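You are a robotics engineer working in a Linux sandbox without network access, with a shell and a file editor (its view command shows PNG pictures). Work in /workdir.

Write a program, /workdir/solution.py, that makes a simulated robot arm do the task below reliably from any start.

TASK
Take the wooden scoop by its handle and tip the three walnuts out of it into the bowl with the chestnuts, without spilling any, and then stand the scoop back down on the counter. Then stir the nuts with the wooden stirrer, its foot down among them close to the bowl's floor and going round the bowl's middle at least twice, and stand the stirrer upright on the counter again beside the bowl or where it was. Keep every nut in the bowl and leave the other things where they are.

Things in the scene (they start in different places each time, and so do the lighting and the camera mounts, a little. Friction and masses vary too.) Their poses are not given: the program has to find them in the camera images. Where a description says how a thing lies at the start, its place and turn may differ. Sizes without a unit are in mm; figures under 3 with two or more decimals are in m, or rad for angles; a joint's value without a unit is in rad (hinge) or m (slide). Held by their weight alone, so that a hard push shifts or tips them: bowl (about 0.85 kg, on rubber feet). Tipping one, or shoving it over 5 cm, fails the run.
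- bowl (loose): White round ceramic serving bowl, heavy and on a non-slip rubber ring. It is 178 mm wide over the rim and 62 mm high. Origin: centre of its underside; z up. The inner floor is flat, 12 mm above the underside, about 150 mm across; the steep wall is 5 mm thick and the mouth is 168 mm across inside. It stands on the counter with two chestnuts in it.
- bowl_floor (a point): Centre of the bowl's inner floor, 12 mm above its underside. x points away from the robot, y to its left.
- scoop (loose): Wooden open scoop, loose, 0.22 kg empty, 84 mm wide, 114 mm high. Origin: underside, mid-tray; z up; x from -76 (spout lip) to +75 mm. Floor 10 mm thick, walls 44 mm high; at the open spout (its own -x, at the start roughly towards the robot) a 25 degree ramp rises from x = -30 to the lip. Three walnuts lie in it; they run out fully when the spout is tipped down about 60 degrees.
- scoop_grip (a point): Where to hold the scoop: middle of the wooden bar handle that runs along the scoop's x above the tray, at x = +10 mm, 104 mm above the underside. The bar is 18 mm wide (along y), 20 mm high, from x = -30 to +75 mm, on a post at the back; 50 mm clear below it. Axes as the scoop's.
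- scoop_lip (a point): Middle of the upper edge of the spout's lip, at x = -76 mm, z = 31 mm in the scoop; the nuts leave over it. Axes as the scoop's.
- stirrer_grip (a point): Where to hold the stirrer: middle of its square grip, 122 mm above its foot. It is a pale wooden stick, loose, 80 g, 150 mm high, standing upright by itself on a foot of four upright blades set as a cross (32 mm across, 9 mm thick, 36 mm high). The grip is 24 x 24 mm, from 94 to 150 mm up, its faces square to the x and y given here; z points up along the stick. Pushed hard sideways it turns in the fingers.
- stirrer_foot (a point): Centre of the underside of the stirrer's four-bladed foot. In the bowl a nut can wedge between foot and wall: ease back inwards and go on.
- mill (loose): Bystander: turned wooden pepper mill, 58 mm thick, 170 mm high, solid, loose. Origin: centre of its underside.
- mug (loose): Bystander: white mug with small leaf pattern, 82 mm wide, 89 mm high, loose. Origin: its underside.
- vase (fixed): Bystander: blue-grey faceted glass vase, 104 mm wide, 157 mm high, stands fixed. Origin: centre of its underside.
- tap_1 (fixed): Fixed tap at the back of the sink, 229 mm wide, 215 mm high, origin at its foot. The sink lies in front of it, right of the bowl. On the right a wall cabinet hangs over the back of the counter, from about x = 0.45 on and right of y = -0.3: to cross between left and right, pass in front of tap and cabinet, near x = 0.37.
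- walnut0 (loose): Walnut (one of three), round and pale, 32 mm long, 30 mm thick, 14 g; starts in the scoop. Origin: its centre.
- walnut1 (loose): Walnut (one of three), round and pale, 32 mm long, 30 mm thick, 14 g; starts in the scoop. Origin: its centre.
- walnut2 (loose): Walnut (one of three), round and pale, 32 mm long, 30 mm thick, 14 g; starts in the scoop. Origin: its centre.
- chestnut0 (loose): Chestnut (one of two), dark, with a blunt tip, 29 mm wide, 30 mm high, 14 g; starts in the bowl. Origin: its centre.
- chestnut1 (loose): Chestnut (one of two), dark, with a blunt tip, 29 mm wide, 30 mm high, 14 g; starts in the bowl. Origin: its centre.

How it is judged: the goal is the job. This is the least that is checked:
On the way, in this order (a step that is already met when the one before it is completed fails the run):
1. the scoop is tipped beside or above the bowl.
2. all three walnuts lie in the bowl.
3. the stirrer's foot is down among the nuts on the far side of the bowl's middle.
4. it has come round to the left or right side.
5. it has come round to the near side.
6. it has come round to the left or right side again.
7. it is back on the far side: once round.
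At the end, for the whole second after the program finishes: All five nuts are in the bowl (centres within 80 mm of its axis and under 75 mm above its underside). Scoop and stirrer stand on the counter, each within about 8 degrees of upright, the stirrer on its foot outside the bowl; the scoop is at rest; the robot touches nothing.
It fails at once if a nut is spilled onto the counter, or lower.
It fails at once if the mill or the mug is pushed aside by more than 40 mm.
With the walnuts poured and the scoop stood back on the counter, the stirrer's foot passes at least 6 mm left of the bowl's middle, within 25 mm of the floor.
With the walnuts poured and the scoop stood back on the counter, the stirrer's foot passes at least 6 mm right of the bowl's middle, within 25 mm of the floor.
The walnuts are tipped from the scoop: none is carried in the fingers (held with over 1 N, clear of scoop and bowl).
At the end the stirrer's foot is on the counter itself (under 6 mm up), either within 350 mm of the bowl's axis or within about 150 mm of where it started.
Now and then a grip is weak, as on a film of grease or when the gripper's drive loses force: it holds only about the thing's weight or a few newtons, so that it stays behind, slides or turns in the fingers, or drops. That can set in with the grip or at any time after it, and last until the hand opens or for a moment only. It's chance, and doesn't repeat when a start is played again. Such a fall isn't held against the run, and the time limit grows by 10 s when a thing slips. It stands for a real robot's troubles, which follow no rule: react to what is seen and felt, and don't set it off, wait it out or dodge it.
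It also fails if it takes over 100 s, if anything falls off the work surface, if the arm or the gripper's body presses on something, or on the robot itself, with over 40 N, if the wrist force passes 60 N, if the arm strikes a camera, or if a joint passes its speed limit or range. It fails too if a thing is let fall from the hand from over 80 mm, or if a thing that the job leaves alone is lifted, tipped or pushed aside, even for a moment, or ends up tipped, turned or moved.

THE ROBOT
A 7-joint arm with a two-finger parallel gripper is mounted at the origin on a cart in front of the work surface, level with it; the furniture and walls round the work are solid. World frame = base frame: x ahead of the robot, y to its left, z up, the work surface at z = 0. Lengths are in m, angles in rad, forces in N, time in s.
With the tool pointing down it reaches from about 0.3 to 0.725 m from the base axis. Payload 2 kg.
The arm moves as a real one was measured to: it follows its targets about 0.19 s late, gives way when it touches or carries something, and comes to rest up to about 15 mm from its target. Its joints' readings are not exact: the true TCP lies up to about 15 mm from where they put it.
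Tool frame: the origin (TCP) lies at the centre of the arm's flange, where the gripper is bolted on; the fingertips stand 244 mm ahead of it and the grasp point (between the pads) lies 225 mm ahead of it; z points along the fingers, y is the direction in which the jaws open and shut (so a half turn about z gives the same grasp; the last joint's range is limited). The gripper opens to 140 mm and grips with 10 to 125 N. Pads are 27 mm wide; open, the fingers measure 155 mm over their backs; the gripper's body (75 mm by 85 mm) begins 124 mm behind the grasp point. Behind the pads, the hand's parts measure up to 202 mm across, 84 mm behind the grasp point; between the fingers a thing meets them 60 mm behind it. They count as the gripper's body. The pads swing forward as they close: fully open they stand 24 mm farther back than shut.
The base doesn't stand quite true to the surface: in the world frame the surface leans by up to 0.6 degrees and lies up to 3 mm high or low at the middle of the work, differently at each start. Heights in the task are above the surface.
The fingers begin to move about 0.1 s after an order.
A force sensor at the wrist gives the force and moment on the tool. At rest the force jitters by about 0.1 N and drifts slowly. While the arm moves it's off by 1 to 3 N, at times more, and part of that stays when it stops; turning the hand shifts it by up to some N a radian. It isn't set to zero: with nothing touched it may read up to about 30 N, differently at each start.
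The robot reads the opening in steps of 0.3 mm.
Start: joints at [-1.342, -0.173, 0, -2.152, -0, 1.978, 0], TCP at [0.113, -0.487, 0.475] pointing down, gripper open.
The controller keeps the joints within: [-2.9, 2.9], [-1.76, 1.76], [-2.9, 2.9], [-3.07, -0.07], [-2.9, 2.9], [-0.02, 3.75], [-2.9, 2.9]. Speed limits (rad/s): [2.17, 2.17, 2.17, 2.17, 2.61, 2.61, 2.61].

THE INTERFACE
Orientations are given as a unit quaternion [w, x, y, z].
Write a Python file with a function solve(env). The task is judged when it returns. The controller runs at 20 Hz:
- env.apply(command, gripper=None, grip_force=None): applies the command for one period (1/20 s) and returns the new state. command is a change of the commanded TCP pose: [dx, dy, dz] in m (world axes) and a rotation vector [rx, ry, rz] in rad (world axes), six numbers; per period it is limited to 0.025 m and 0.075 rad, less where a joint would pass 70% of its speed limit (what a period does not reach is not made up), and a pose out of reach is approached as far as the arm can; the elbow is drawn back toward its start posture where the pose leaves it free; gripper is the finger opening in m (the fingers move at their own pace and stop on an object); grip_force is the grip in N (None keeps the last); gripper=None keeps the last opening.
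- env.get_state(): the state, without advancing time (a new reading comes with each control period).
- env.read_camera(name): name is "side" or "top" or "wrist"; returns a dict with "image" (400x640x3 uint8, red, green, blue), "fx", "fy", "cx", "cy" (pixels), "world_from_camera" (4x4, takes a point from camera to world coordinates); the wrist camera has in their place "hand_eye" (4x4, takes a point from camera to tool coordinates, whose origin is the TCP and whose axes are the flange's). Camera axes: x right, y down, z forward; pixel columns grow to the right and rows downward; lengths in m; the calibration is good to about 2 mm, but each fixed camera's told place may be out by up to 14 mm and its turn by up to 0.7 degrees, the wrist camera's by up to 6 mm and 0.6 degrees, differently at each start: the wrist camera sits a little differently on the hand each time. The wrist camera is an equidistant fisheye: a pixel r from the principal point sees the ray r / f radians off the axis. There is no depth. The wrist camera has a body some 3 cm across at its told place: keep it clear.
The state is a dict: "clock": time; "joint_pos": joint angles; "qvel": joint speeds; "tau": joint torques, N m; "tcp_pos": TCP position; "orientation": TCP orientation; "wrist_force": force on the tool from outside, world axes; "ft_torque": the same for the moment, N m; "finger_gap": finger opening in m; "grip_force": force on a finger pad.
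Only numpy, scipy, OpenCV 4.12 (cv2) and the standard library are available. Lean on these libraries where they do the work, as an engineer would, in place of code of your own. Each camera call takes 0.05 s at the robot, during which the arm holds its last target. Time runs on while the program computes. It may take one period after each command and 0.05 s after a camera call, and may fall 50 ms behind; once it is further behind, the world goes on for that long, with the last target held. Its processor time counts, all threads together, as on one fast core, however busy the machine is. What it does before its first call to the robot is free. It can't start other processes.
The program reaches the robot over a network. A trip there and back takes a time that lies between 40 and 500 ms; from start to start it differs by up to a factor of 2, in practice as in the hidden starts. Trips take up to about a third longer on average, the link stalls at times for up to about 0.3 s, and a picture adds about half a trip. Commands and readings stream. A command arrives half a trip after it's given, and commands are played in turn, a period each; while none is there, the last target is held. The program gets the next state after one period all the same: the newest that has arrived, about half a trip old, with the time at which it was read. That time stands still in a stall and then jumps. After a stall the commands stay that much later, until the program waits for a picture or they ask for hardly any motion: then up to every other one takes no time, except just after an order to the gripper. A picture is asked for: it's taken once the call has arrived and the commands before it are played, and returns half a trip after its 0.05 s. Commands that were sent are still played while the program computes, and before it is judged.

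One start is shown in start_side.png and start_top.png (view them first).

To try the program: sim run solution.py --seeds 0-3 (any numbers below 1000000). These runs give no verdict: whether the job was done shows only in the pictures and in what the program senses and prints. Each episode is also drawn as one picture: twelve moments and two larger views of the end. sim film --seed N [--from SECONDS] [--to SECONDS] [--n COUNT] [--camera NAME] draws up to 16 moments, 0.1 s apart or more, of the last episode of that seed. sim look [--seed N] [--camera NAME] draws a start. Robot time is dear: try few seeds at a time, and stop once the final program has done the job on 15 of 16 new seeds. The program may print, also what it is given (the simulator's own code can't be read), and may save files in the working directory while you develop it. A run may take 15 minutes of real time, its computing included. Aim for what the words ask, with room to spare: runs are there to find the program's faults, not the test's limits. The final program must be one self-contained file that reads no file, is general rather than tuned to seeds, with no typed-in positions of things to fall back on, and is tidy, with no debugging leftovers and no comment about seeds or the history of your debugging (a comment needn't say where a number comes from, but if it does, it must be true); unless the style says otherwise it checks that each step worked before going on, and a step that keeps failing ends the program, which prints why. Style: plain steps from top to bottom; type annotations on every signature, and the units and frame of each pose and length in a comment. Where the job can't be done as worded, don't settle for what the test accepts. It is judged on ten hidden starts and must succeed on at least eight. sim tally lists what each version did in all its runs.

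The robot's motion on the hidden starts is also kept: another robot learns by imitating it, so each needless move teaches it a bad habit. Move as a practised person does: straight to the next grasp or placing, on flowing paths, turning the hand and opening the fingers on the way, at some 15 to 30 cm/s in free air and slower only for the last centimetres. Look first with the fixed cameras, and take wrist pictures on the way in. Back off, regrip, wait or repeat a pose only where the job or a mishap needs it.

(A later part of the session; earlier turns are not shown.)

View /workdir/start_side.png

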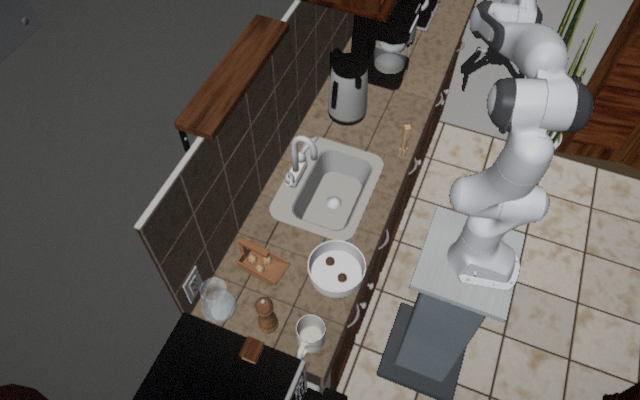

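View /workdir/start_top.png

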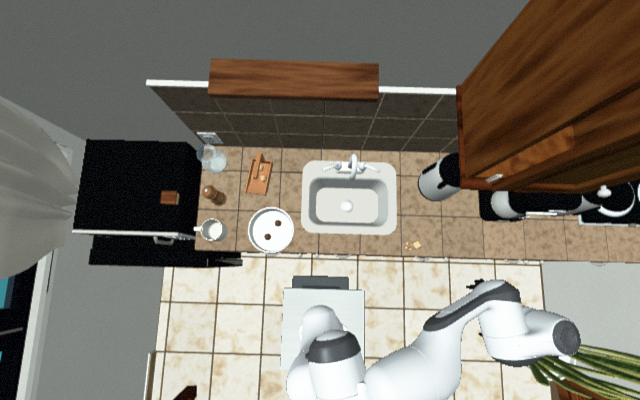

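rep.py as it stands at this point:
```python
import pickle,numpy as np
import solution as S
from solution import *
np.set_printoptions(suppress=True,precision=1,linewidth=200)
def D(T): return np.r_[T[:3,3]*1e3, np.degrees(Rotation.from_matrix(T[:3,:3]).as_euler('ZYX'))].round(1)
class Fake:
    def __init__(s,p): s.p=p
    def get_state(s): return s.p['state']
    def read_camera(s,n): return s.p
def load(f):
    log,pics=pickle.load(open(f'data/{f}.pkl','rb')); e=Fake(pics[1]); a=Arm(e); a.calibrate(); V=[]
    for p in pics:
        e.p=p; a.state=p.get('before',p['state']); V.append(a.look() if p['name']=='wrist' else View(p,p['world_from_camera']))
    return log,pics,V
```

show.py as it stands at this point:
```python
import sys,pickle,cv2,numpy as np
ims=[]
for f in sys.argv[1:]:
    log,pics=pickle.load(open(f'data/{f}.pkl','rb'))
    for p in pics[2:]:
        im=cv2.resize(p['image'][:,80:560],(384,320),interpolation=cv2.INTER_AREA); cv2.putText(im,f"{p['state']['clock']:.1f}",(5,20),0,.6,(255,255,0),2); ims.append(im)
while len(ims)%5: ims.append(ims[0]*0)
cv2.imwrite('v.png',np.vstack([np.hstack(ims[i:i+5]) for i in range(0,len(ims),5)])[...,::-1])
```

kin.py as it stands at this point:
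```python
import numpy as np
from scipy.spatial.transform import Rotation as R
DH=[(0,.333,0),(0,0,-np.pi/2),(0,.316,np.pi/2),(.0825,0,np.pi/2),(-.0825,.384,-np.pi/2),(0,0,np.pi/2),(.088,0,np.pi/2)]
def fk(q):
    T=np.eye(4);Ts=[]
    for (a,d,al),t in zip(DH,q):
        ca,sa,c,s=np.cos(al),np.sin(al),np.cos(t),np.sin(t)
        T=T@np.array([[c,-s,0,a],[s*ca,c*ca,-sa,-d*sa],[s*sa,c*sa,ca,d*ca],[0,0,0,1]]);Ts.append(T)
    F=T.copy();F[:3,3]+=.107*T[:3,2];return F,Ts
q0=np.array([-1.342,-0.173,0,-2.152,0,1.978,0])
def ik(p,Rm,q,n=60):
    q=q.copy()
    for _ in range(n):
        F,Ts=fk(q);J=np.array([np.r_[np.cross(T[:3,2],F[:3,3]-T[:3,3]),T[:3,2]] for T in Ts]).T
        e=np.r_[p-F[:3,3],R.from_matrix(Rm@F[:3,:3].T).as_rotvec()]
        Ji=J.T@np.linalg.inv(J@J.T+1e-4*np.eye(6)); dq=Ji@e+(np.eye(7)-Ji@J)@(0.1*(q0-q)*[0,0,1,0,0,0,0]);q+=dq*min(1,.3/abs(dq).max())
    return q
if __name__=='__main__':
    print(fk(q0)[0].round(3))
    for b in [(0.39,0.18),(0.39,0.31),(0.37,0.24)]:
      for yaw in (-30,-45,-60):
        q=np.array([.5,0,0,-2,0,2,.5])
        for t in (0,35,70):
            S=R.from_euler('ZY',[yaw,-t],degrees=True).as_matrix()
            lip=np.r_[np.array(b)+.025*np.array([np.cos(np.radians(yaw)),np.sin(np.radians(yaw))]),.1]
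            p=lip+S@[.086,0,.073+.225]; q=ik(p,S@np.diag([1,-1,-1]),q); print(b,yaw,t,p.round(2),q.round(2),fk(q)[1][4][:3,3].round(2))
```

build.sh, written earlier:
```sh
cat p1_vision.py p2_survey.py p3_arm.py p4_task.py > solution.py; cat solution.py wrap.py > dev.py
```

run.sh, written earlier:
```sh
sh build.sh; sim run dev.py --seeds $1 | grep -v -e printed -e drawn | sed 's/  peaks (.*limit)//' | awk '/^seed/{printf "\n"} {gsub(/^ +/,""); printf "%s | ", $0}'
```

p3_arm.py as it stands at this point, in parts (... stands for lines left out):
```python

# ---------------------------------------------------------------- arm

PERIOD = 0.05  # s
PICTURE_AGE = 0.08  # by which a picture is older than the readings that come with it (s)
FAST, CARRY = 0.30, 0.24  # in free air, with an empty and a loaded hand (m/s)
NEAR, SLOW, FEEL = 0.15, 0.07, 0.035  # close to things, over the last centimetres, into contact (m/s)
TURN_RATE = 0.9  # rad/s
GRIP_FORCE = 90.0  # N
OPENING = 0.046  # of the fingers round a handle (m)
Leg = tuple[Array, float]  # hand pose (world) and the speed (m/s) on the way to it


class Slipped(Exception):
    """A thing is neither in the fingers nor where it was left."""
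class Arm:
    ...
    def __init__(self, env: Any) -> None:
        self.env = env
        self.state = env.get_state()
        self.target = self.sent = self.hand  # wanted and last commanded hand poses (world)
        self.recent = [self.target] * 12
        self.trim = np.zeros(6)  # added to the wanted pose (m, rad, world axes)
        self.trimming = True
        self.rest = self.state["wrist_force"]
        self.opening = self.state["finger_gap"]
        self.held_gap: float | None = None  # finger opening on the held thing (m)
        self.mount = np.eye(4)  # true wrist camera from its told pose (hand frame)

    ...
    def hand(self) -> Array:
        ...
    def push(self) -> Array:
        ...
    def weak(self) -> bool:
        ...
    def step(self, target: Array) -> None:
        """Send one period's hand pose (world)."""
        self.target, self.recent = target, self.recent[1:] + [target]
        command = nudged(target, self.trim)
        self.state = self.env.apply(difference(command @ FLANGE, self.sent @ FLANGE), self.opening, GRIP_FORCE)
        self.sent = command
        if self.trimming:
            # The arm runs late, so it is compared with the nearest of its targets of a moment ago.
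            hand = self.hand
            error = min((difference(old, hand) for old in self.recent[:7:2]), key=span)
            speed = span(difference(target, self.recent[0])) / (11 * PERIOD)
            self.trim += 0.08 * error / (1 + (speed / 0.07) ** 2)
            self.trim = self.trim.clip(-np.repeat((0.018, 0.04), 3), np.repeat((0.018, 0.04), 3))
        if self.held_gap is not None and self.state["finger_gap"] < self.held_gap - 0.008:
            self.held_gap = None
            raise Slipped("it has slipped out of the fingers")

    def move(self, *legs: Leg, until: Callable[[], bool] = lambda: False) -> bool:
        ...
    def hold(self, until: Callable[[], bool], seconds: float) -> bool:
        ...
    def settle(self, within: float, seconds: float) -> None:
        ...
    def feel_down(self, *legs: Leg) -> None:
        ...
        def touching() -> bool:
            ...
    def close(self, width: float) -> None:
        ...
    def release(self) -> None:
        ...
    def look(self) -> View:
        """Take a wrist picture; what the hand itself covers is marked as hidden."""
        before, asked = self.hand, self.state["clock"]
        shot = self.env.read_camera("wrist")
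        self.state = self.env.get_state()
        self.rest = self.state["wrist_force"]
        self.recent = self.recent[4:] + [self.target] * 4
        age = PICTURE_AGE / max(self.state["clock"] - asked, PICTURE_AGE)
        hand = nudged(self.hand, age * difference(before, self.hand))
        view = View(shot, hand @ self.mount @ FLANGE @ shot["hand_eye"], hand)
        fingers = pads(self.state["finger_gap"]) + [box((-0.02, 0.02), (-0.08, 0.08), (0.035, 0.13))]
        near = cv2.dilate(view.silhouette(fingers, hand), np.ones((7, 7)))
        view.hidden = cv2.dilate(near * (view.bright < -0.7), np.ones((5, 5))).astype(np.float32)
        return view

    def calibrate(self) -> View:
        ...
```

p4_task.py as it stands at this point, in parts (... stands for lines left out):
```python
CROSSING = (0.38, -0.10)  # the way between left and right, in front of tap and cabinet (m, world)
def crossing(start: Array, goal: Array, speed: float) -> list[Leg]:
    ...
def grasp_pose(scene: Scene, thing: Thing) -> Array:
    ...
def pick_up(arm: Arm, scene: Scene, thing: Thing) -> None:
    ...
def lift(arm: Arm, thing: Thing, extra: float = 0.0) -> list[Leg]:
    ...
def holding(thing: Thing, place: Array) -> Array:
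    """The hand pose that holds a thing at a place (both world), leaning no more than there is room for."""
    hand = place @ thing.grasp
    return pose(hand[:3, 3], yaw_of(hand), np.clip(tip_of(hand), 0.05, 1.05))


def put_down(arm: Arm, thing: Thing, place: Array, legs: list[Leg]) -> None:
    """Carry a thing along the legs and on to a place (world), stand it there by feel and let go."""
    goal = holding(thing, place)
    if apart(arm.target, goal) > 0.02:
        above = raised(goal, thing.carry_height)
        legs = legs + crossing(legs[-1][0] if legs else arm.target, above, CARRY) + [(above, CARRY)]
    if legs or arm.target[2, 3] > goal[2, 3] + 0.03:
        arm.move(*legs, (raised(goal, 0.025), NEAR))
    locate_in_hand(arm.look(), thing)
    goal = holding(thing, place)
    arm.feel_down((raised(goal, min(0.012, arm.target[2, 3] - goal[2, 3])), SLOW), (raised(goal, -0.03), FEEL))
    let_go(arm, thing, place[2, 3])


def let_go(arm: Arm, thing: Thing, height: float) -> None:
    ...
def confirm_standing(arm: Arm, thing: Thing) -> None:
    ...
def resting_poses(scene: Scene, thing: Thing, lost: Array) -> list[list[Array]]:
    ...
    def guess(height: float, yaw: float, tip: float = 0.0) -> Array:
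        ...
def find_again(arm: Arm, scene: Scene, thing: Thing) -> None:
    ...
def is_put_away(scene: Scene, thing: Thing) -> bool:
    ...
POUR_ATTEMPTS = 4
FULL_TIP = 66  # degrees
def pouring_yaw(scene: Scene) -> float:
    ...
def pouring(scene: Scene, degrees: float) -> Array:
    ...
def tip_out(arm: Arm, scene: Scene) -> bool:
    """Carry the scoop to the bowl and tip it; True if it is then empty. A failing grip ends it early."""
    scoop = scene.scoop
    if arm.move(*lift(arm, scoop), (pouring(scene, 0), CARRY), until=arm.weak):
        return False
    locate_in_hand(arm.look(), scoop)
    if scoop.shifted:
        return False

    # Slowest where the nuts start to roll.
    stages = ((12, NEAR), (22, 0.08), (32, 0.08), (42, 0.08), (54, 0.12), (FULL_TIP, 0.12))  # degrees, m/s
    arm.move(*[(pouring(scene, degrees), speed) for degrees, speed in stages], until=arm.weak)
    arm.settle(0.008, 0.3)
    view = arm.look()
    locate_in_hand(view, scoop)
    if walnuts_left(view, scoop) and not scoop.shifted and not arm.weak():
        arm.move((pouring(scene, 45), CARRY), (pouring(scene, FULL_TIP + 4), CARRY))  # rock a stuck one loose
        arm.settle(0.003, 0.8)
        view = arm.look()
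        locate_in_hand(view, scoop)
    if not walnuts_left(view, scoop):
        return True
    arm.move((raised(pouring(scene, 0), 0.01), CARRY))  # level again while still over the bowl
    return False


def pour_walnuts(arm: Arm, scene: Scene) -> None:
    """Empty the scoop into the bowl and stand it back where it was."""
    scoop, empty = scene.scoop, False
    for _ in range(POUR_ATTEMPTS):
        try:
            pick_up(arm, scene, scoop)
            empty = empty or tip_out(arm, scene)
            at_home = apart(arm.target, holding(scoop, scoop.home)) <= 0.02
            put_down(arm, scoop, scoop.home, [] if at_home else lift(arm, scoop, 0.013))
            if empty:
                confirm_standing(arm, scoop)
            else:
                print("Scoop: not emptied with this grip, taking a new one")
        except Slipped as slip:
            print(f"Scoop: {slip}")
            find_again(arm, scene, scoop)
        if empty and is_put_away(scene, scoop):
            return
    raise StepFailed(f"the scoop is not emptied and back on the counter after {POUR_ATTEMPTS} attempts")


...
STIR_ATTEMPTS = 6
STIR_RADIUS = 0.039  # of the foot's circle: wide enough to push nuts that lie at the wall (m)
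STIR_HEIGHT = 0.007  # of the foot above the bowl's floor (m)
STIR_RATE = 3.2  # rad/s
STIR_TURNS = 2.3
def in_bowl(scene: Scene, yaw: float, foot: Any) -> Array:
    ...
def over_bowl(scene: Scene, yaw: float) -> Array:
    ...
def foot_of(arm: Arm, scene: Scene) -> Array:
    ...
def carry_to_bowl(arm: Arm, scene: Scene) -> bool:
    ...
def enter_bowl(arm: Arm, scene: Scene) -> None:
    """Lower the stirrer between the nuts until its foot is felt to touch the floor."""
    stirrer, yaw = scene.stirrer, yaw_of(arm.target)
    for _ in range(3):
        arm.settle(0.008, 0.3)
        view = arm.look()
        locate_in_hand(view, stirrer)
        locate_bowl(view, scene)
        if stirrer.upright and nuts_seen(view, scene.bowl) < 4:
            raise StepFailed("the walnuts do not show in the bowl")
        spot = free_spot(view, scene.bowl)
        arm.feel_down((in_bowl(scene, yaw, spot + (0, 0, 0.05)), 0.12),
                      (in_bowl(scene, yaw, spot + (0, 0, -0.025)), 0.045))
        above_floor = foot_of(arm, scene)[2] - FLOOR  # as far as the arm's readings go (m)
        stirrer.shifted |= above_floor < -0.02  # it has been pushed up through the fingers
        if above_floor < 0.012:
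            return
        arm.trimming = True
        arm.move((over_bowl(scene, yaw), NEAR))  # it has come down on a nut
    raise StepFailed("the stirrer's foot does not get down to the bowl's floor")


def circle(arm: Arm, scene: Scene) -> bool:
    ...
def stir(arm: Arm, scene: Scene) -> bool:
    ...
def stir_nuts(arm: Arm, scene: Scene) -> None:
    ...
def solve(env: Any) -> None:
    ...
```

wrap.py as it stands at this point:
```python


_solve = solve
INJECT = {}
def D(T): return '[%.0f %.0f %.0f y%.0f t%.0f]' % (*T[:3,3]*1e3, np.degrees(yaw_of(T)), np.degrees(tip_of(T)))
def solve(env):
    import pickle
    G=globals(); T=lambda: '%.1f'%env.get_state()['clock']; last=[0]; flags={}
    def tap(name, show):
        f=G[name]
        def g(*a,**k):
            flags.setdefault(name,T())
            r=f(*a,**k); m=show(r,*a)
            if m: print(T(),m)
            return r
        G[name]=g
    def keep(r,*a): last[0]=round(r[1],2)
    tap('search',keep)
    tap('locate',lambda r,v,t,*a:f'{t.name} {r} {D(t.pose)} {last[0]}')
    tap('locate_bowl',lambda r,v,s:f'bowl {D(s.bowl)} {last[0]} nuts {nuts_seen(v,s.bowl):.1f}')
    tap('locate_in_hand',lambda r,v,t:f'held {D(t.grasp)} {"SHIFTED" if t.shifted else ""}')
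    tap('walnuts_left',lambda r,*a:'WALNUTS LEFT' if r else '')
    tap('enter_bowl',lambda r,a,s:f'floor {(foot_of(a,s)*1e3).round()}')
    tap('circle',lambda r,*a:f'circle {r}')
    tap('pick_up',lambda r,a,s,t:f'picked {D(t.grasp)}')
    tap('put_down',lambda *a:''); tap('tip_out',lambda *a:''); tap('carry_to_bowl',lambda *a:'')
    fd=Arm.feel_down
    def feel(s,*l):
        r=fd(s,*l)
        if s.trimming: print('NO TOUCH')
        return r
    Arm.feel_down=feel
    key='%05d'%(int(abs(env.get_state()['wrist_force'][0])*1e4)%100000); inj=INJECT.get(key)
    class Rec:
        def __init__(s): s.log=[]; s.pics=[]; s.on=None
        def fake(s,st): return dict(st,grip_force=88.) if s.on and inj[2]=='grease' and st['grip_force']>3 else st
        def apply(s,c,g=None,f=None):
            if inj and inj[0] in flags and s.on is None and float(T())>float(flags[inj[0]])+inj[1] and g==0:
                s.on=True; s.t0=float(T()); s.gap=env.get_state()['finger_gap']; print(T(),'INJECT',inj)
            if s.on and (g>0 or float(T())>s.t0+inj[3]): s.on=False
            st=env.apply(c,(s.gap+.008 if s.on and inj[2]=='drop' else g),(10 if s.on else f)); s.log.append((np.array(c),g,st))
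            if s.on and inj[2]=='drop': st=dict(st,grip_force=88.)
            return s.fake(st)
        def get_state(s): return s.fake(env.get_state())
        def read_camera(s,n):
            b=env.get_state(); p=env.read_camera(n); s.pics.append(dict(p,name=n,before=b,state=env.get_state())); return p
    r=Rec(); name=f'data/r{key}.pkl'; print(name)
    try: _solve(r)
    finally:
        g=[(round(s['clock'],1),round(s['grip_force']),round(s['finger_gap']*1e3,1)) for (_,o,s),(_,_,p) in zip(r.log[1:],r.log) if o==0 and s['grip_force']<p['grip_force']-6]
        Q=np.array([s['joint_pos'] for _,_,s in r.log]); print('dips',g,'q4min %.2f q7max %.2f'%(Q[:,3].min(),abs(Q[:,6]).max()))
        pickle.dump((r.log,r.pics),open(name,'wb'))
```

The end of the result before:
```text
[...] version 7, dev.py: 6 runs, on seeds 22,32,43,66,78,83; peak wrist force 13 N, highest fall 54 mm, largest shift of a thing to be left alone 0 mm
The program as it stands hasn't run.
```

```bash
cd /workdir; python3 - <<'E'
def sub(f,a,b):
    s=open(f).read(); assert a in s,a; open(f,'w').write(s.replace(a,b))
sub('p3_arm.py',"TURN_RATE = 0.9 ","TURN_RATE = 0.72 ")
sub('p4_task.py',"((12, NEAR), (22, 0.08), (32, 0.08), (42, 0.08), (54, 0.12), (FULL_TIP, 0.12))","((12, NEAR), (22, 0.1), (32, 0.1), (42, 0.1), (54, NEAR), (FULL_TIP, NEAR))")
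sub('p4_task.py','''    arm.feel_down((raised(goal, min(0.012, arm.target[2, 3] - goal[2, 3])), SLOW), (raised(goal, -0.03), FEEL))
''','''    beyond = 0.008 if arm.weak() else 0.03  # m; a weak grip slides before the contact can be felt
    arm.feel_down((raised(goal, min(0.012, arm.target[2, 3] - goal[2, 3])), SLOW), (raised(goal, -beyond), FEEL))
''')
sub('p4_task.py','''        arm.feel_down((in_bowl(scene, yaw, spot + (0, 0, 0.05)), 0.12),
                      (in_bowl(scene, yaw, spot + (0, 0, -0.025)), 0.045))''','''        beyond = 0.012 if arm.weak() else 0.037  # m
        arm.feel_down((in_bowl(scene, yaw, spot + (0, 0, FLOOR + 0.038)), 0.12),
                      (in_bowl(scene, yaw, spot + (0, 0, FLOOR - beyond)), 0.045))''')
sub('wrap.py',"(s.gap+.008 if s.on and inj[2]=='drop' else g)","(s.gap+.008 if s.on and inj[2]=='drop' else inj[4] if s.on and len(inj)>4 else g)")
sub('wrap.py',"INJECT = {}","INJECT = {'75529':('tip_out',1.9,'grease',99,.0172),'95279':('tip_out',3.6,'grease',.7,.0174),'60131':('circle',1.5,'drive',99)}")
E
python3 - <<'E'
from rep import *
log,pics=pickle.load(open('data/r95279.pkl','rb')); V=abs(np.array([s['qvel'] for _,_,s in log]))/[2.17,2.17,2.17,2.17,2.61,2.61,2.61]
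print([(round(log[i][2]['clock'],1),int(V[i].argmax()),round(V[i].max(),2)) for i in range(0,len(V),2) if V[i].max()>.5])
E
for s in 43 66 22; do sh run.sh $s; done; python3 show.py r75529 r95279
```

View /workdir/v.png

```text
[(12.5, 6, np.float64(0.57)), (12.6, 6, np.float64(0.64)), (12.7, 6, np.float64(0.69)), (12.8, 6, np.float64(0.7)), (12.9, 6, np.float64(0.7)), (13.0, 6, np.float64(0.7)), (13.1, 6, np.float64(0.7)), (13.2, 6, np.float64(0.66)), (13.3, 6, np.float64(0.51))]

seed 43: ran (43.7 s, 0.55 s of it while the program computed) | : {'wrist_N': 10.36, 'joint_speed': 0.53} | data/r75529.pkl | 4.7 scoop True [587 236 5 y-27 t-0] 0.96 | 4.7 bowl [394 308 0 y-0 t0] 1.0 nuts 1.5 | 4.8 stirrer True [578 391 -2 y21 t0] 0.95 | 6.7 picked [7 0 100 y0 t11] | 7.3 held [14 0 102 y0 t12]  | Scoop: not emptied with this grip, taking a new one | 9.4 scoop True [589 237 2 y-27 t-0] 0.94 | 10.2 INJECT ('tip_out', 1.9, 'grease', 99, 0.0172) | 10.6 picked [11 0 104 y0 t12] | 12.3 held [12 0 102 y0 t10]  | 15.2 held [15 0 100 y0 t8]  | 18.2 held [14 0 99 y0 t9]  | 20.3 scoop True [593 238 2 y-27 t-0] 0.96 | 23.4 stirrer True [579 391 -2 y22 t0] 0.97 | 25.2 picked [-4 0 123 y0 t20] | 27.8 held [0 0 126 y0 t20]  | 27.8 bowl [394 310 6 y-0 t0] 0.94 nuts 8.1 | 29.8 floor [-22.  -9.   3.] | 35.0 circle True | 36.4 held [2 0 124 y0 t20]  | 38.8 held [4 0 123 y0 t20]  | 42.2 stirrer True [584 395 -3 y24 t0] 0.99 | Done: walnuts poured, nuts stirred, scoop and stirrer standing. | dips [(7.0, 21, 17.4), (7.3, 6, 17.7)] q4min -2.79 q7max 2.61 | 1 run | 
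seed 66: ran (37.48 s, 0.51 s of it while the program computed) | : {'wrist_N': 8.9, 'joint_speed': 0.7} | data/r95279.pkl | 4.5 scoop True [613 183 5 y8 t0] 0.97 | 4.5 bowl [403 234 1 y-0 t0] 1.0 nuts 1.9 | 4.5 stirrer True [471 382 1 y37 t0] 0.93 | 6.2 picked [6 0 101 y0 t12] | 8.4 held [9 0 105 y0 t11]  | 9.9 INJECT ('tip_out', 3.6, 'grease', 0.7, 0.0174) | 11.4 held [11 0 105 y0 t11]  | 14.5 held [11 0 104 y0 t12]  | 16.3 scoop True [617 186 2 y8 t0] 0.95 | 18.7 stirrer True [473 383 -1 y35 t0] 0.97 | 20.5 picked [-4 0 123 y0 t20] | 22.8 held [0 0 126 y0 t19]  | 22.8 bowl [404 237 3 y-0 t0] 0.94 nuts 7.1 | 24.7 floor [-23.  -9.   6.] | 30.0 circle True | 31.4 held [1 0 125 y0 t19]  | 33.2 held [2 0 124 y0 t19]  | 36.1 stirrer True [479 386 -2 y33 t0] 0.91 | Done: walnuts poured, nuts stirred, scoop and stirrer standing. | dips [(6.9, 75, 15.2), (10.2, 71, 15.5), (10.3, 16, 17.4)] q4min -2.89 q7max 2.66 | 1 run | 
seed 22: ran (44.78 s, 0.44 s of it while the program computed) | : {'wrist_N': 13.0, 'joint_speed': 0.62} | data/r60131.pkl | 0.6 stirrer True [329 -297 -1 y-6 t-0] 0.98 | 5.0 scoop True [602 324 -1 y20 t0] 0.99 | 5.0 bowl [391 249 -2 y-0 t0] 1.0 nuts 1.5 | 7.5 picked [10 0 105 y0 t12] | 10.1 held [14 0 104 y0 t12]  | 13.0 held [17 0 102 y0 t10]  | 16.4 held [16 0 101 y0 t12]  | 18.1 scoop True [606 327 -2 y19 t0] 0.91 | 22.2 stirrer True [338 -296 -1 y-2 t-0] 0.94 | 24.4 picked [-3 0 122 y0 t20] | 28.2 held [-0 0 125 y0 t22]  | 28.2 bowl [390 248 3 y-0 t0] 0.93 nuts 7.4 | 30.4 floor [19. 29.  8.] | 32.0 INJECT ('circle', 1.5, 'drive', 99) | 35.6 circle True | 36.9 held [-0 0 125 y0 t21]  | 40.2 held [0 0 125 y0 t21]  | 43.4 stirrer True [344 -301 -1 y3 t0] 0.99 | Done: walnuts poured, nuts stirred, scoop and stirrer standing. | dips [(32.2, 75, 22.4)] q4min -2.87 q7max 2.66 | 1 run |
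```

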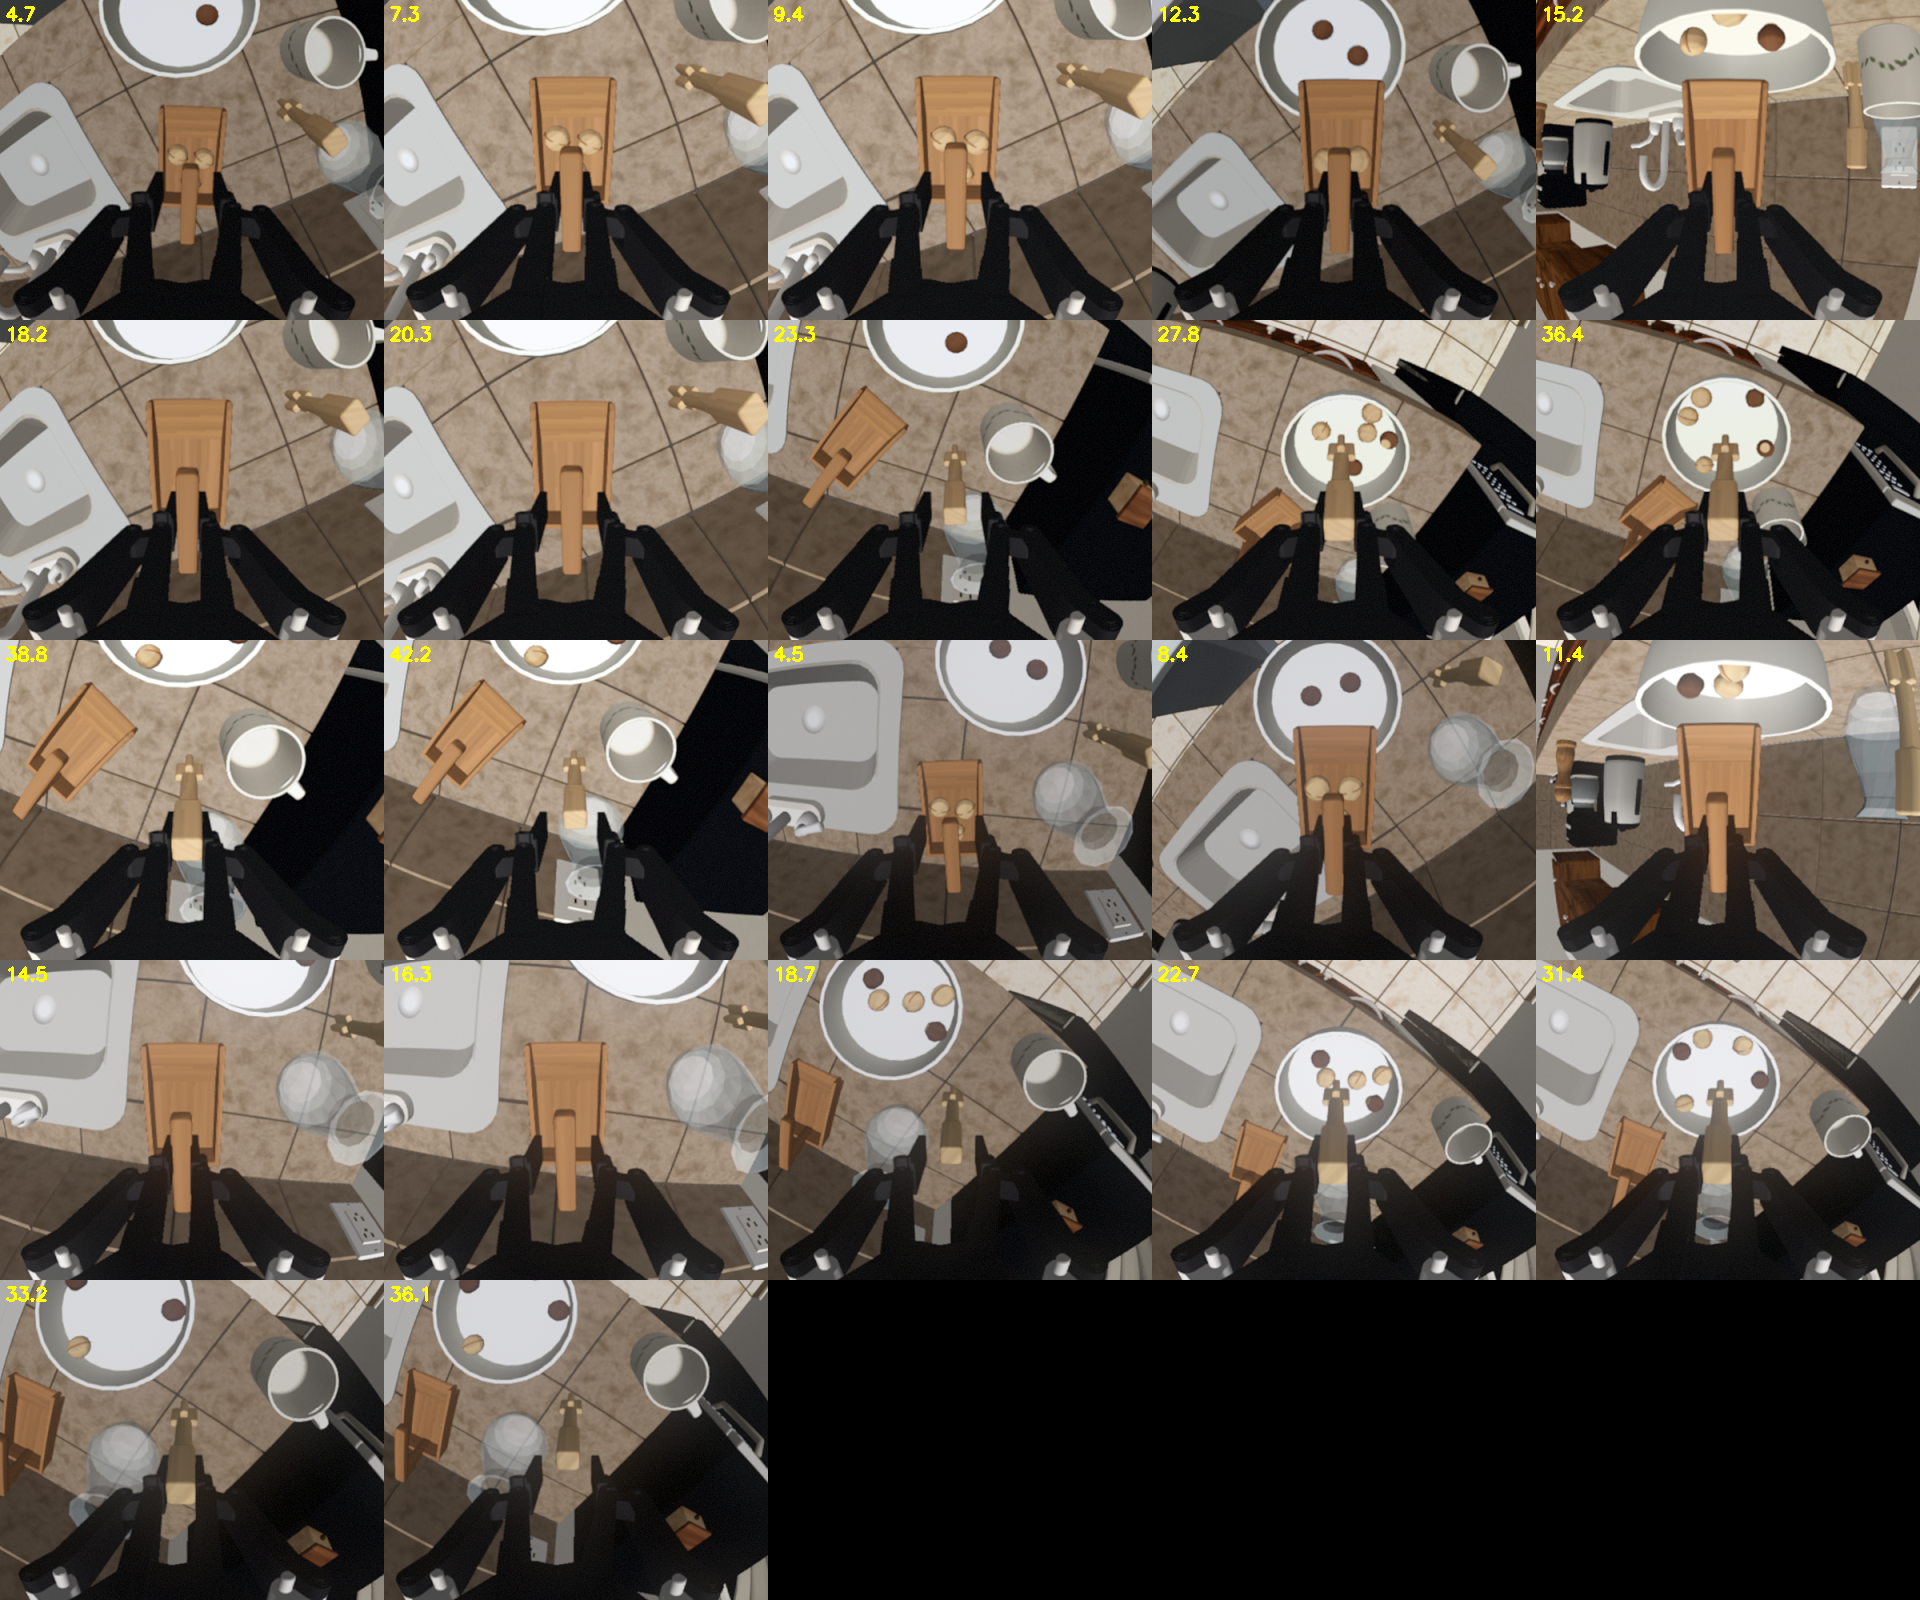

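```bash
cd /workdir; python3 - <<'E'
from rep import *
log,pics=pickle.load(open('data/r95279.pkl','rb')); V=abs(np.array([s['qvel'] for _,_,s in log]))/[2.17,2.17,2.17,2.17,2.61,2.61,2.61]
print([(round(log[i][2]['clock'],1),int(V[i].argmax()),float(round(V[i].max(),2))) for i in range(0,len(V)) if V[i].max()>.5])
E
sed -i "s/^INJECT = .*/INJECT = {'75529':('tip_out',3.9,'grease',.8,.01785),'95279':('tip_out',2.3,'grease',99,.0178),'60131':('circle',1.5,'drive',99,.0238)}/" wrap.py; for s in 43 66 22; do sh run.sh $s; done; python3 show.py r75529 r95279
```

```text
[(13.1, 6, 0.51), (13.1, 6, 0.53), (13.2, 6, 0.57), (13.2, 6, 0.6), (13.3, 6, 0.63), (13.3, 6, 0.66), (13.4, 6, 0.68), (13.4, 6, 0.69), (13.5, 6, 0.7), (13.5, 6, 0.7), (13.6, 6, 0.7), (13.6, 6, 0.69), (13.7, 6, 0.68), (13.7, 6, 0.65), (13.8, 6, 0.62), (13.8, 6, 0.57), (13.9, 6, 0.53)]

seed 43: ran (39.78 s, 0.77 s of it while the program computed) | : {'wrist_N': 9.69, 'joint_speed': 0.69} | data/r75529.pkl | 4.8 scoop True [587 235 5 y-27 t-0] 0.95 | 4.8 bowl [394 307 1 y-0 t0] 1.0 nuts 1.4 | 4.9 stirrer True [578 391 -1 y22 t0] 0.93 | 7.0 picked [7 0 101 y0 t12] | 8.8 held [13 0 104 y0 t11]  | 11.0 INJECT ('tip_out', 3.9, 'grease', 0.8, 0.01785) | 11.8 held [17 0 116 y0 t72] SHIFTED | 14.2 held [18 0 116 y0 t72] SHIFTED | 16.0 scoop True [566 250 2 y-25 t-0] 0.91 | 19.3 stirrer True [578 392 -2 y22 t0] 1.0 | 21.5 picked [-3 0 123 y0 t19] | 24.3 held [2 0 127 y0 t20]  | 24.3 bowl [395 311 7 y-0 t0] 0.93 nuts 8.5 | 26.6 floor [ 15. -26.   2.] | 31.6 circle True | 32.9 held [4 0 125 y0 t20]  | 35.3 held [8 0 122 y0 t19]  | 38.4 stirrer True [580 394 -3 y22 t0] 1.0 | Done: walnuts poured, nuts stirred, scoop and stirrer standing. | dips [(11.2, 73, 15.5), (11.3, 27, 17.1), (11.4, 4, 18.0)] q4min -2.78 q7max 2.61 | 1 run | 
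seed 66: ran (43.78 s, 0.68 s of it while the program computed) | : {'wrist_N': 13.25, 'joint_speed': 0.7} | data/r95279.pkl | 4.5 scoop True [612 183 5 y8 t0] 0.96 | 4.5 bowl [403 234 1 y-0 t0] 1.0 nuts 1.9 | 4.5 stirrer True [471 382 0 y36 t0] 0.97 | 6.2 picked [6 0 101 y0 t12] | 8.4 held [9 0 106 y0 t10]  | 8.6 INJECT ('tip_out', 2.3, 'grease', 99, 0.0178) | 11.5 held [17 0 113 y0 t61] SHIFTED | 11.5 WALNUTS LEFT | 11.5 WALNUTS LEFT | 14.8 held [18 0 113 y0 t61] SHIFTED | Scoop: not emptied with this grip, taking a new one | 19.4 scoop True [626 188 3 y7 t0] 0.92 | 21.8 picked [11 0 85 y0 t31] | 24.1 held [14 0 88 y0 t29]  | 26.8 held [14 0 87 y0 t30]  | 29.8 held [14 0 87 y0 t29]  | 31.3 scoop True [642 200 -2 y8 t0] 0.84 | 33.7 stirrer True [467 387 2 y35 t0] 0.91 | 35.9 picked [12 0 116 y0 t38] | 38.0 held [14 0 116 y0 t38]  | 38.0 bowl [394 235 -3 y-0 t0] 1.0 nuts 5.1 | 39.7 held [15 0 115 y0 t38]  | 39.7 bowl [395 238 -2 y-0 t0] 0.96 nuts 4.2 | 41.3 held [17 0 115 y0 t38]  | 41.3 bowl [395 238 -2 y-0 t0] 1.0 nuts 4.2 | Stopped: the stirrer's foot does not get down to the bowl's floor | dips [(8.7, 75, 15.5), (8.8, 48, 16.4), (8.8, 6, 17.7)] q4min -2.76 q7max 2.87 | 1 run | 
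seed 22: ran (53.76 s, 0.64 s of it while the program computed) | : {'wrist_N': 11.15, 'joint_speed': 0.62} | data/r60131.pkl | 0.6 stirrer True [329 -297 -1 y-7 t-0] 0.98 | 5.0 scoop True [602 324 -1 y20 t0] 0.99 | 5.0 bowl [391 249 -2 y-0 t0] 1.0 nuts 1.5 | 7.5 picked [10 0 105 y0 t12] | 10.1 held [14 0 105 y0 t12]  | 13.0 held [17 0 102 y0 t10]  | 16.4 held [16 0 101 y0 t12]  | 18.1 scoop True [606 327 -1 y20 t0] 0.91 | 22.2 stirrer True [337 -296 -1 y-2 t-0] 0.95 | 24.3 picked [-3 0 122 y0 t20] | 28.1 held [-1 0 125 y0 t22]  | 28.1 bowl [390 248 3 y-0 t0] 0.93 nuts 7.2 | 30.2 floor [17. 28.  7.] | 31.8 INJECT ('circle', 1.5, 'drive', 99, 0.0238) | 34.1 circle False | Stirrer: taking a new grip | 34.9 stirrer True [392 247 11 y-0 t-0] 0.8 | 35.7 picked [-0 0 125 y0 t22] | 37.2 held [0 0 126 y0 t21]  | 37.2 bowl [389 252 2 y-0 t0] 0.94 nuts 6.4 | 39.3 floor [-7. 27.  8.] | 44.4 circle True | 45.9 held [1 0 126 y0 t21]  | 49.3 held [2 0 126 y0 t21]  | 52.4 stirrer True [343 -300 -0 y-2 t-0] 0.94 | Done: walnuts poured, nuts stirred, scoop and stirrer standing. | dips [(32.0, 75, 22.4), (32.1, 12, 23.7)] q4min -2.87 q7max 2.67 | 1 run |
```

```bash
cd /workdir; cat > t7.py <<'E'
from rep import *
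import kin
class Env:
    def __init__(s,T,q): s.T=T@FLANGE; s.q=kin.ik(s.T[:3,3],s.T[:3,:3],q); s.peak=np.zeros(7); s.n=0; s.q7=0; s.q4=0
    def get_state(s): return dict(tcp_pos=s.T[:3,3],orientation=np.roll(Rotation.from_matrix(s.T[:3,:3]).as_quat(),1),finger_gap=.02,wrist_force=np.zeros(3))
    def apply(s,c,g,f):
        s.T=nudged(s.T,c); F,Ts=kin.fk(s.q); q=s.q.copy()
        for k in range(3):
            F,Ts=kin.fk(q); J=np.array([np.r_[np.cross(T[:3,2],F[:3,3]-T[:3,3]),T[:3,2]] for T in Ts]).T; Ji=np.linalg.pinv(J)
            q=q+Ji@difference(s.T,F)+(k==0)*(np.eye(7)-Ji@J)@(.05*(kin.q0-q)*[0,0,1,0,0,0,0])
        s.peak=np.maximum(s.peak,abs(q-s.q)*20/[2.17,2.17,2.17,2.17,2.61,2.61,2.61]); s.q=q; s.n+=1; s.q7=max(s.q7,abs(q[6])); s.q4=min(s.q4,q[3]); return s.get_state()
for b,h,y in (((.403,.235),(.613,.184),8),((.39,.25),(.6,.325),20),((.384,.256),(.596,.18),30),((.39,.2),(.56,.3),-20),((.39,.32),(.58,.24),-27)):
  for lean in (.21,1.05):
    t=Thing('scoop',SCOOP,.018,SCOOP_GRIP,.082,pose((*h,0),np.radians(y)),pose((*h,0),np.radians(y))); t.grasp=t.grip; sc=Scene(pose((*b,0)),t,t); out=[]
    for var in range(4):
        e=Env(pouring(sc,66),np.array([1.2,0,0,-2.4,-1.1,1.6,2.5])); a=Arm(e); a.trimming=False
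        legs=lift(a,t,.013); t.grasp=pose(t.grip[:3,3],tip=lean); ab=raised(holding(t,t.home),.082); t.grasp=t.grip; s=legs[-1][0]
        if var:
            f,tp=((.35,.7),(.45,.5),(.55,.35))[var-1]; legs.append((pose(s[:3,3]+f*(ab-s)[:3,3],yaw_of(s),max(tp,lean)),CARRY))
        a.move(*legs,(ab,CARRY)); out.append(f'{e.n/20:.1f}s {e.peak.max():.2f}(j{e.peak.argmax()+1}) q7 {e.q7:.2f} q4 {e.q4:.2f}')
    print(b,y,lean,out)
E
python3 t7.py
```

```text
(0.403, 0.235) 8 0.21 ['2.5s 0.78(j7) q7 2.65 q4 -2.52', '2.9s 0.63(j7) q7 2.65 q4 -2.38', '3.0s 0.53(j7) q7 2.65 q4 -2.38', '3.2s 0.45(j7) q7 2.65 q4 -2.37']
(0.403, 0.235) 8 1.05 ['1.9s 0.61(j5) q7 2.80 q4 -2.65', '2.2s 0.68(j5) q7 2.80 q4 -2.56', '2.2s 0.67(j5) q7 2.80 q4 -2.54', '2.3s 0.65(j5) q7 2.80 q4 -2.52']
(0.39, 0.25) 20 0.21 ['2.6s 0.71(j7) q7 2.66 q4 -2.45', '3.1s 0.54(j7) q7 2.66 q4 -2.34', '3.3s 0.46(j7) q7 2.66 q4 -2.34', '3.5s 0.40(j7) q7 2.66 q4 -2.34']
(0.39, 0.25) 20 1.05 ['2.0s 0.56(j5) q7 2.82 q4 -2.57', '2.5s 0.64(j5) q7 2.81 q4 -2.45', '2.5s 0.63(j5) q7 2.81 q4 -2.42', '2.5s 0.63(j5) q7 2.81 q4 -2.39']
(0.384, 0.256) 30 0.21 ['2.8s 0.87(j7) q7 2.66 q4 -2.63', '3.3s 0.65(j7) q7 2.66 q4 -2.46', '3.5s 0.55(j7) q7 2.66 q4 -2.41', '3.7s 0.46(j7) q7 2.66 q4 -2.41']
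(0.384, 0.256) 30 1.05 ['2.2s 0.99(j5) q7 3.58 q4 -2.80', '2.6s 0.97(j5) q7 3.58 q4 -2.68', '2.6s 0.95(j5) q7 3.59 q4 -2.65', '2.8s 0.93(j5) q7 3.59 q4 -2.62']
(0.39, 0.2) -20 0.21 ['2.2s 0.51(j7) q7 2.68 q4 -2.41', '2.4s 0.52(j7) q7 2.68 q4 -2.39', '2.5s 0.48(j7) q7 2.68 q4 -2.39', '2.6s 0.41(j7) q7 2.68 q4 -2.39']
(0.39, 0.2) -20 1.05 ['1.4s 0.35(j6) q7 2.68 q4 -2.39', '1.6s 0.28(j6) q7 2.68 q4 -2.38', '1.6s 0.28(j5) q7 2.68 q4 -2.38', '1.6s 0.27(j5) q7 2.68 q4 -2.38']
(0.39, 0.32) -27 0.21 ['2.1s 0.54(j7) q7 2.61 q4 -2.34', '2.1s 0.61(j7) q7 2.61 q4 -2.32', '2.2s 0.58(j7) q7 2.61 q4 -2.32', '2.4s 0.46(j7) q7 2.61 q4 -2.32']
(0.39, 0.32) -27 1.05 ['1.4s 0.29(j6) q7 2.61 q4 -2.33', '1.6s 0.32(j6) q7 2.61 q4 -2.32', '1.5s 0.35(j6) q7 2.61 q4 -2.31', '1.4s 0.33(j6) q7 2.61 q4 -2.30']
```

```bash
cd /workdir; python3 - <<'E'
def sub(f,a,b):
    s=open(f).read(); assert a in s,a; open(f,'w').write(s.replace(a,b))
sub('p4_task.py',"0.05, 1.05))","0.05, 0.75))")
sub('p4_task.py','''    if not walnuts_left(view, scoop):
        return True
    arm.move((raised(pouring(scene, 0), 0.01), CARRY))  # level again while still over the bowl
    return False
''','''    return not walnuts_left(view, scoop)


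def way_back(arm: Arm, scene: Scene) -> list[Leg]:
    """The legs that clear the bowl with the scoop and bring it nearly level before it turns for home."""
    scoop = scene.scoop
    if apart(arm.target, holding(scoop, scoop.home)) <= 0.02:
        return []
    legs = lift(arm, scoop, 0.013)
    if tip_of(arm.target @ inv(scoop.grasp)) > 0.3:
        legs.append((raised(pouring(scene, 15), 0.01), CARRY))
    return legs
''')
sub('p4_task.py','''            at_home = apart(arm.target, holding(scoop, scoop.home)) <= 0.02
            put_down(arm, scoop, scoop.home, [] if at_home else lift(arm, scoop, 0.013))
''','''            put_down(arm, scoop, scoop.home, way_back(arm, scene))
''')
sub('p3_arm.py','''        command = nudged(target, self.trim)
        self.state = self.env.apply(difference(command @ FLANGE, self.sent @ FLANGE), self.opening, GRIP_FORCE)
        self.sent = command
''','''        change = difference(nudged(target, self.trim) @ FLANGE, self.sent)
        change /= max(1.0, np.linalg.norm(change[:3]) / 0.024, np.linalg.norm(change[3:]) / 0.07)
        self.state = self.env.apply(change, self.opening, GRIP_FORCE)
        self.sent = nudged(self.sent, change)
''')
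sub('p3_arm.py','''        self.target = self.sent = self.hand  # wanted and last commanded hand poses (world)
        self.recent = [self.target] * 12
        self.trim = np.zeros(6)  # added to the wanted pose (m, rad, world axes)
''','''        self.anchor()
''')
sub('p3_arm.py','''    @property
    def hand(''','''    def anchor(self) -> None:
        """Take the arm to be commanded to where it stands."""
        self.target = self.hand  # wanted hand pose (world)
        self.recent = [self.target] * 12  # the last targets, oldest first
        self.sent = self.target @ FLANGE  # commanded TCP pose (world)
        self.trim = np.zeros(6)  # added to the wanted pose (m, rad, world axes)

    @property
    def hand(''')
sub('p3_arm.py','''self.trim = self.trim.clip(-np.repeat((0.018, 0.04), 3), np.repeat((0.018, 0.04), 3))''','''self.trim = self.trim.clip(-TRIM_LIMIT, TRIM_LIMIT)''')
sub('p3_arm.py','GRIP_FORCE = 90.0','TRIM_LIMIT = np.repeat((0.03, 0.1), 3)  # m, rad\nGRIP_FORCE = 90.0')
sub('p3_arm.py','''        hand = nudged(self.hand, age * difference(before, self.hand))
''','''        hand = nudged(self.hand, age * difference(before, self.hand))
        # What a joint's limit has cut from a command is never made up, so a large lag at rest is written off.
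        if span(difference(self.target, self.hand)) > 0.022 and abs(self.state["qvel"]).max() < 0.08:
            self.anchor()
''')
sub('t7.py',"for var in range(4)","for var in (0,1)")
sub('t7.py',"(.21,1.05)","(.21,1.2)")
sub('t7.py',"f,tp=((.35,.7),(.45,.5),(.55,.35))[var-1]; legs.append((pose(s[:3,3]+f*(ab-s)[:3,3],yaw_of(s),max(tp,lean)),CARRY))","legs=way_back(a,sc) if lean<.5 else legs")
E
sh build.sh; python3 t7.py; sed -i "s/^INJECT = .*/INJECT = {'95279':('tip_out',2.3,'grease',99,.0178),'59300':('circle',2,'drop',.6),'55566':('tip_out',2.2,'drop',.4)}/" wrap.py; for s in 66 19 20; do sh run.sh $s; done
```

```text
(0.403, 0.235) 8 0.21 ['2.5s 0.78(j7) q7 2.65 q4 -2.52', '3.1s 0.54(j7) q7 2.65 q4 -2.46']
(0.403, 0.235) 8 1.2 ['2.0s 0.58(j7) q7 2.65 q4 -2.61', '2.0s 0.58(j7) q7 2.65 q4 -2.61']
(0.39, 0.25) 20 0.21 ['2.6s 0.71(j7) q7 2.66 q4 -2.45', '3.3s 0.46(j7) q7 2.66 q4 -2.47']
(0.39, 0.25) 20 1.2 ['2.2s 0.75(j7) q7 2.66 q4 -2.53', '2.2s 0.75(j7) q7 2.66 q4 -2.53']
(0.384, 0.256) 30 0.21 ['2.8s 0.87(j7) q7 2.66 q4 -2.63', '3.5s 0.55(j7) q7 2.66 q4 -2.48']
(0.384, 0.256) 30 1.2 ['2.4s 4.54(j7) q7 4.70 q4 -2.74', '2.4s 4.54(j7) q7 4.70 q4 -2.74']
(0.39, 0.2) -20 0.21 ['2.2s 0.51(j7) q7 2.68 q4 -2.41', '2.6s 0.40(j7) q7 2.68 q4 -2.54']
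(0.39, 0.2) -20 1.2 ['1.6s 0.36(j6) q7 2.68 q4 -2.40', '1.6s 0.36(j6) q7 2.68 q4 -2.40']
(0.39, 0.32) -27 0.21 ['2.1s 0.54(j7) q7 2.61 q4 -2.34', '2.4s 0.53(j7) q7 2.61 q4 -2.35']
(0.39, 0.32) -27 1.2 ['1.4s 0.40(j7) q7 2.61 q4 -2.34', '1.4s 0.40(j7) q7 2.61 q4 -2.34']

seed 66: ran (52.01 s, 0.88 s of it while the program computed) | : {'wrist_N': 10.97, 'joint_speed': 0.71} | data/r95279.pkl | 4.5 scoop True [613 184 5 y8 t0] 0.96 | 4.5 bowl [403 235 1 y-0 t0] 1.0 nuts 1.9 | 4.5 stirrer True [471 383 1 y36 t0] 0.95 | 6.2 picked [7 0 101 y0 t12] | 8.4 held [10 0 105 y0 t11]  | 8.6 INJECT ('tip_out', 2.3, 'grease', 99, 0.0178) | 11.5 held [18 0 112 y0 t60] SHIFTED | 11.5 WALNUTS LEFT | 11.5 WALNUTS LEFT | 14.3 held [19 0 112 y0 t60] SHIFTED | Scoop: not emptied with this grip, taking a new one | 17.9 scoop True [589 179 3 y11 t0] 0.97 | 19.9 picked [10 0 96 y0 t16] | 22.2 held [10 0 101 y0 t16]  | 25.1 held [10 0 101 y0 t15]  | 29.0 held [12 0 99 y0 t14]  | 31.0 scoop True [616 188 2 y8 t0] 0.96 | 33.3 stirrer True [474 384 -2 y40 t0] 0.91 | 35.2 picked [-4 0 123 y0 t20] | 37.4 held [-0 0 126 y0 t20]  | 37.4 bowl [404 236 3 y-0 t0] 0.94 nuts 6.9 | 39.4 floor [-23.   3.   5.] | 44.5 circle True | 45.9 held [1 0 125 y0 t19]  | 47.7 held [2 0 124 y0 t19]  | 50.6 stirrer True [480 387 -3 y35 t0] 0.95 | Done: walnuts poured, nuts stirred, scoop and stirrer standing. | dips [(8.7, 75, 15.5), (8.8, 47, 16.4), (8.8, 6, 17.7)] q4min -2.89 q7max 2.70 | 1 run | 
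seed 19: ran (70.33 s, 1.38 s of it while the program computed) | : {'wrist_N': 14.14, 'joint_speed': 0.59} | data/r59300.pkl | 0.8 stirrer True [316 -349 -1 y-22 t-0] 0.98 | 5.1 scoop True [592 262 3 y-22 t-0] 0.9 | 5.1 bowl [388 287 -2 y-0 t0] 1.0 nuts 1.2 | 6.8 picked [10 0 102 y0 t12] | 8.4 held [13 0 102 y0 t10]  | 11.3 held [15 0 100 y0 t9]  | 14.4 held [14 0 99 y0 t10]  | 16.9 scoop True [599 265 3 y-22 t-0] 0.93 | 20.9 stirrer True [326 -346 -3 y-24 t-0] 0.97 | 22.9 picked [-2 0 123 y0 t20] | 27.1 held [-2 0 124 y0 t20]  | 27.1 bowl [388 288 4 y-0 t0] 0.93 nuts 7.6 | 29.2 floor [-4. 30. 10.] | 31.3 INJECT ('circle', 2, 'drop', 0.6) | Stirrer: it has slipped out of the fingers | 34.4 bowl [388 288 5 y-0 t0] 0.95 nuts 7.9 | 34.5 stirrer False [326 -346 -3 y-24 t0] 0.6 | 34.9 stirrer True [360 326 34 y-45 t-79] 0.93 | 37.7 stirrer True [363 323 26 y-50 t-71] 0.99 | 39.7 picked [-27 0 129 y0 t68] | 43.2 held [-27 0 129 y0 t68]  | 43.2 bowl [388 299 2 y-0 t0] 0.8 nuts 2.8 | 45.4 floor [30. -2. 17.] | Stirrer: taking a new grip | 49.7 stirrer True [410 299 12 y39 t0] 0.96 | 51.6 picked [-2 0 124 y0 t20] | 53.4 held [-1 0 126 y0 t18]  | 53.4 bowl [388 289 3 y-0 t0] 0.94 nuts 6.2 | 55.6 floor [  3. -23.   6.] | 60.8 circle True | 62.1 held [-0 0 126 y0 t18]  | 65.8 held [0 0 125 y0 t18]  | 68.9 stirrer True [330 -352 -4 y-27 t-0] 0.97 | Done: walnuts poured, nuts stirred, scoop and stirrer standing. | dips [(31.6, 75, 22.4), (31.7, 0, 28.1)] q4min -2.84 q7max 2.65 | 1 run | 
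seed 20: ran (16.01 s, 1.33 s of it while the program computed) | : {'wrist_N': 4.63, 'joint_speed': 0.37} | data/r55566.pkl | 4.5 scoop True [597 181 5 y28 t0] 0.98 | 4.5 bowl [385 257 -3 y-0 t0] 0.88 nuts 1.7 | 4.6 stirrer True [533 431 1 y-30 t-0] 0.87 | 6.6 picked [6 0 101 y0 t12] | 8.9 INJECT ('tip_out', 2.2, 'drop', 0.4) | 9.5 held [-10 0 112 y0 t23] SHIFTED | Scoop: it has slipped out of the fingers | 12.3 bowl [387 258 -1 y-0 t0] 0.84 nuts 1.5 | 12.4 scoop False [597 181 5 y28 t0] 0.27 | 12.8 scoop False [597 181 5 y28 t0] 0.58 | 14.2 bowl [387 258 1 y-0 t0] 0.98 nuts 1.6 | 14.3 scoop False [597 181 5 y28 t0] 0.6 | 14.7 scoop False [597 181 5 y28 t0] 0.55 | Stopped: the scoop cannot be found again | dips [(9.6, 0, 22.4)] q4min -2.69 q7max 1.26 | 1 run |
```

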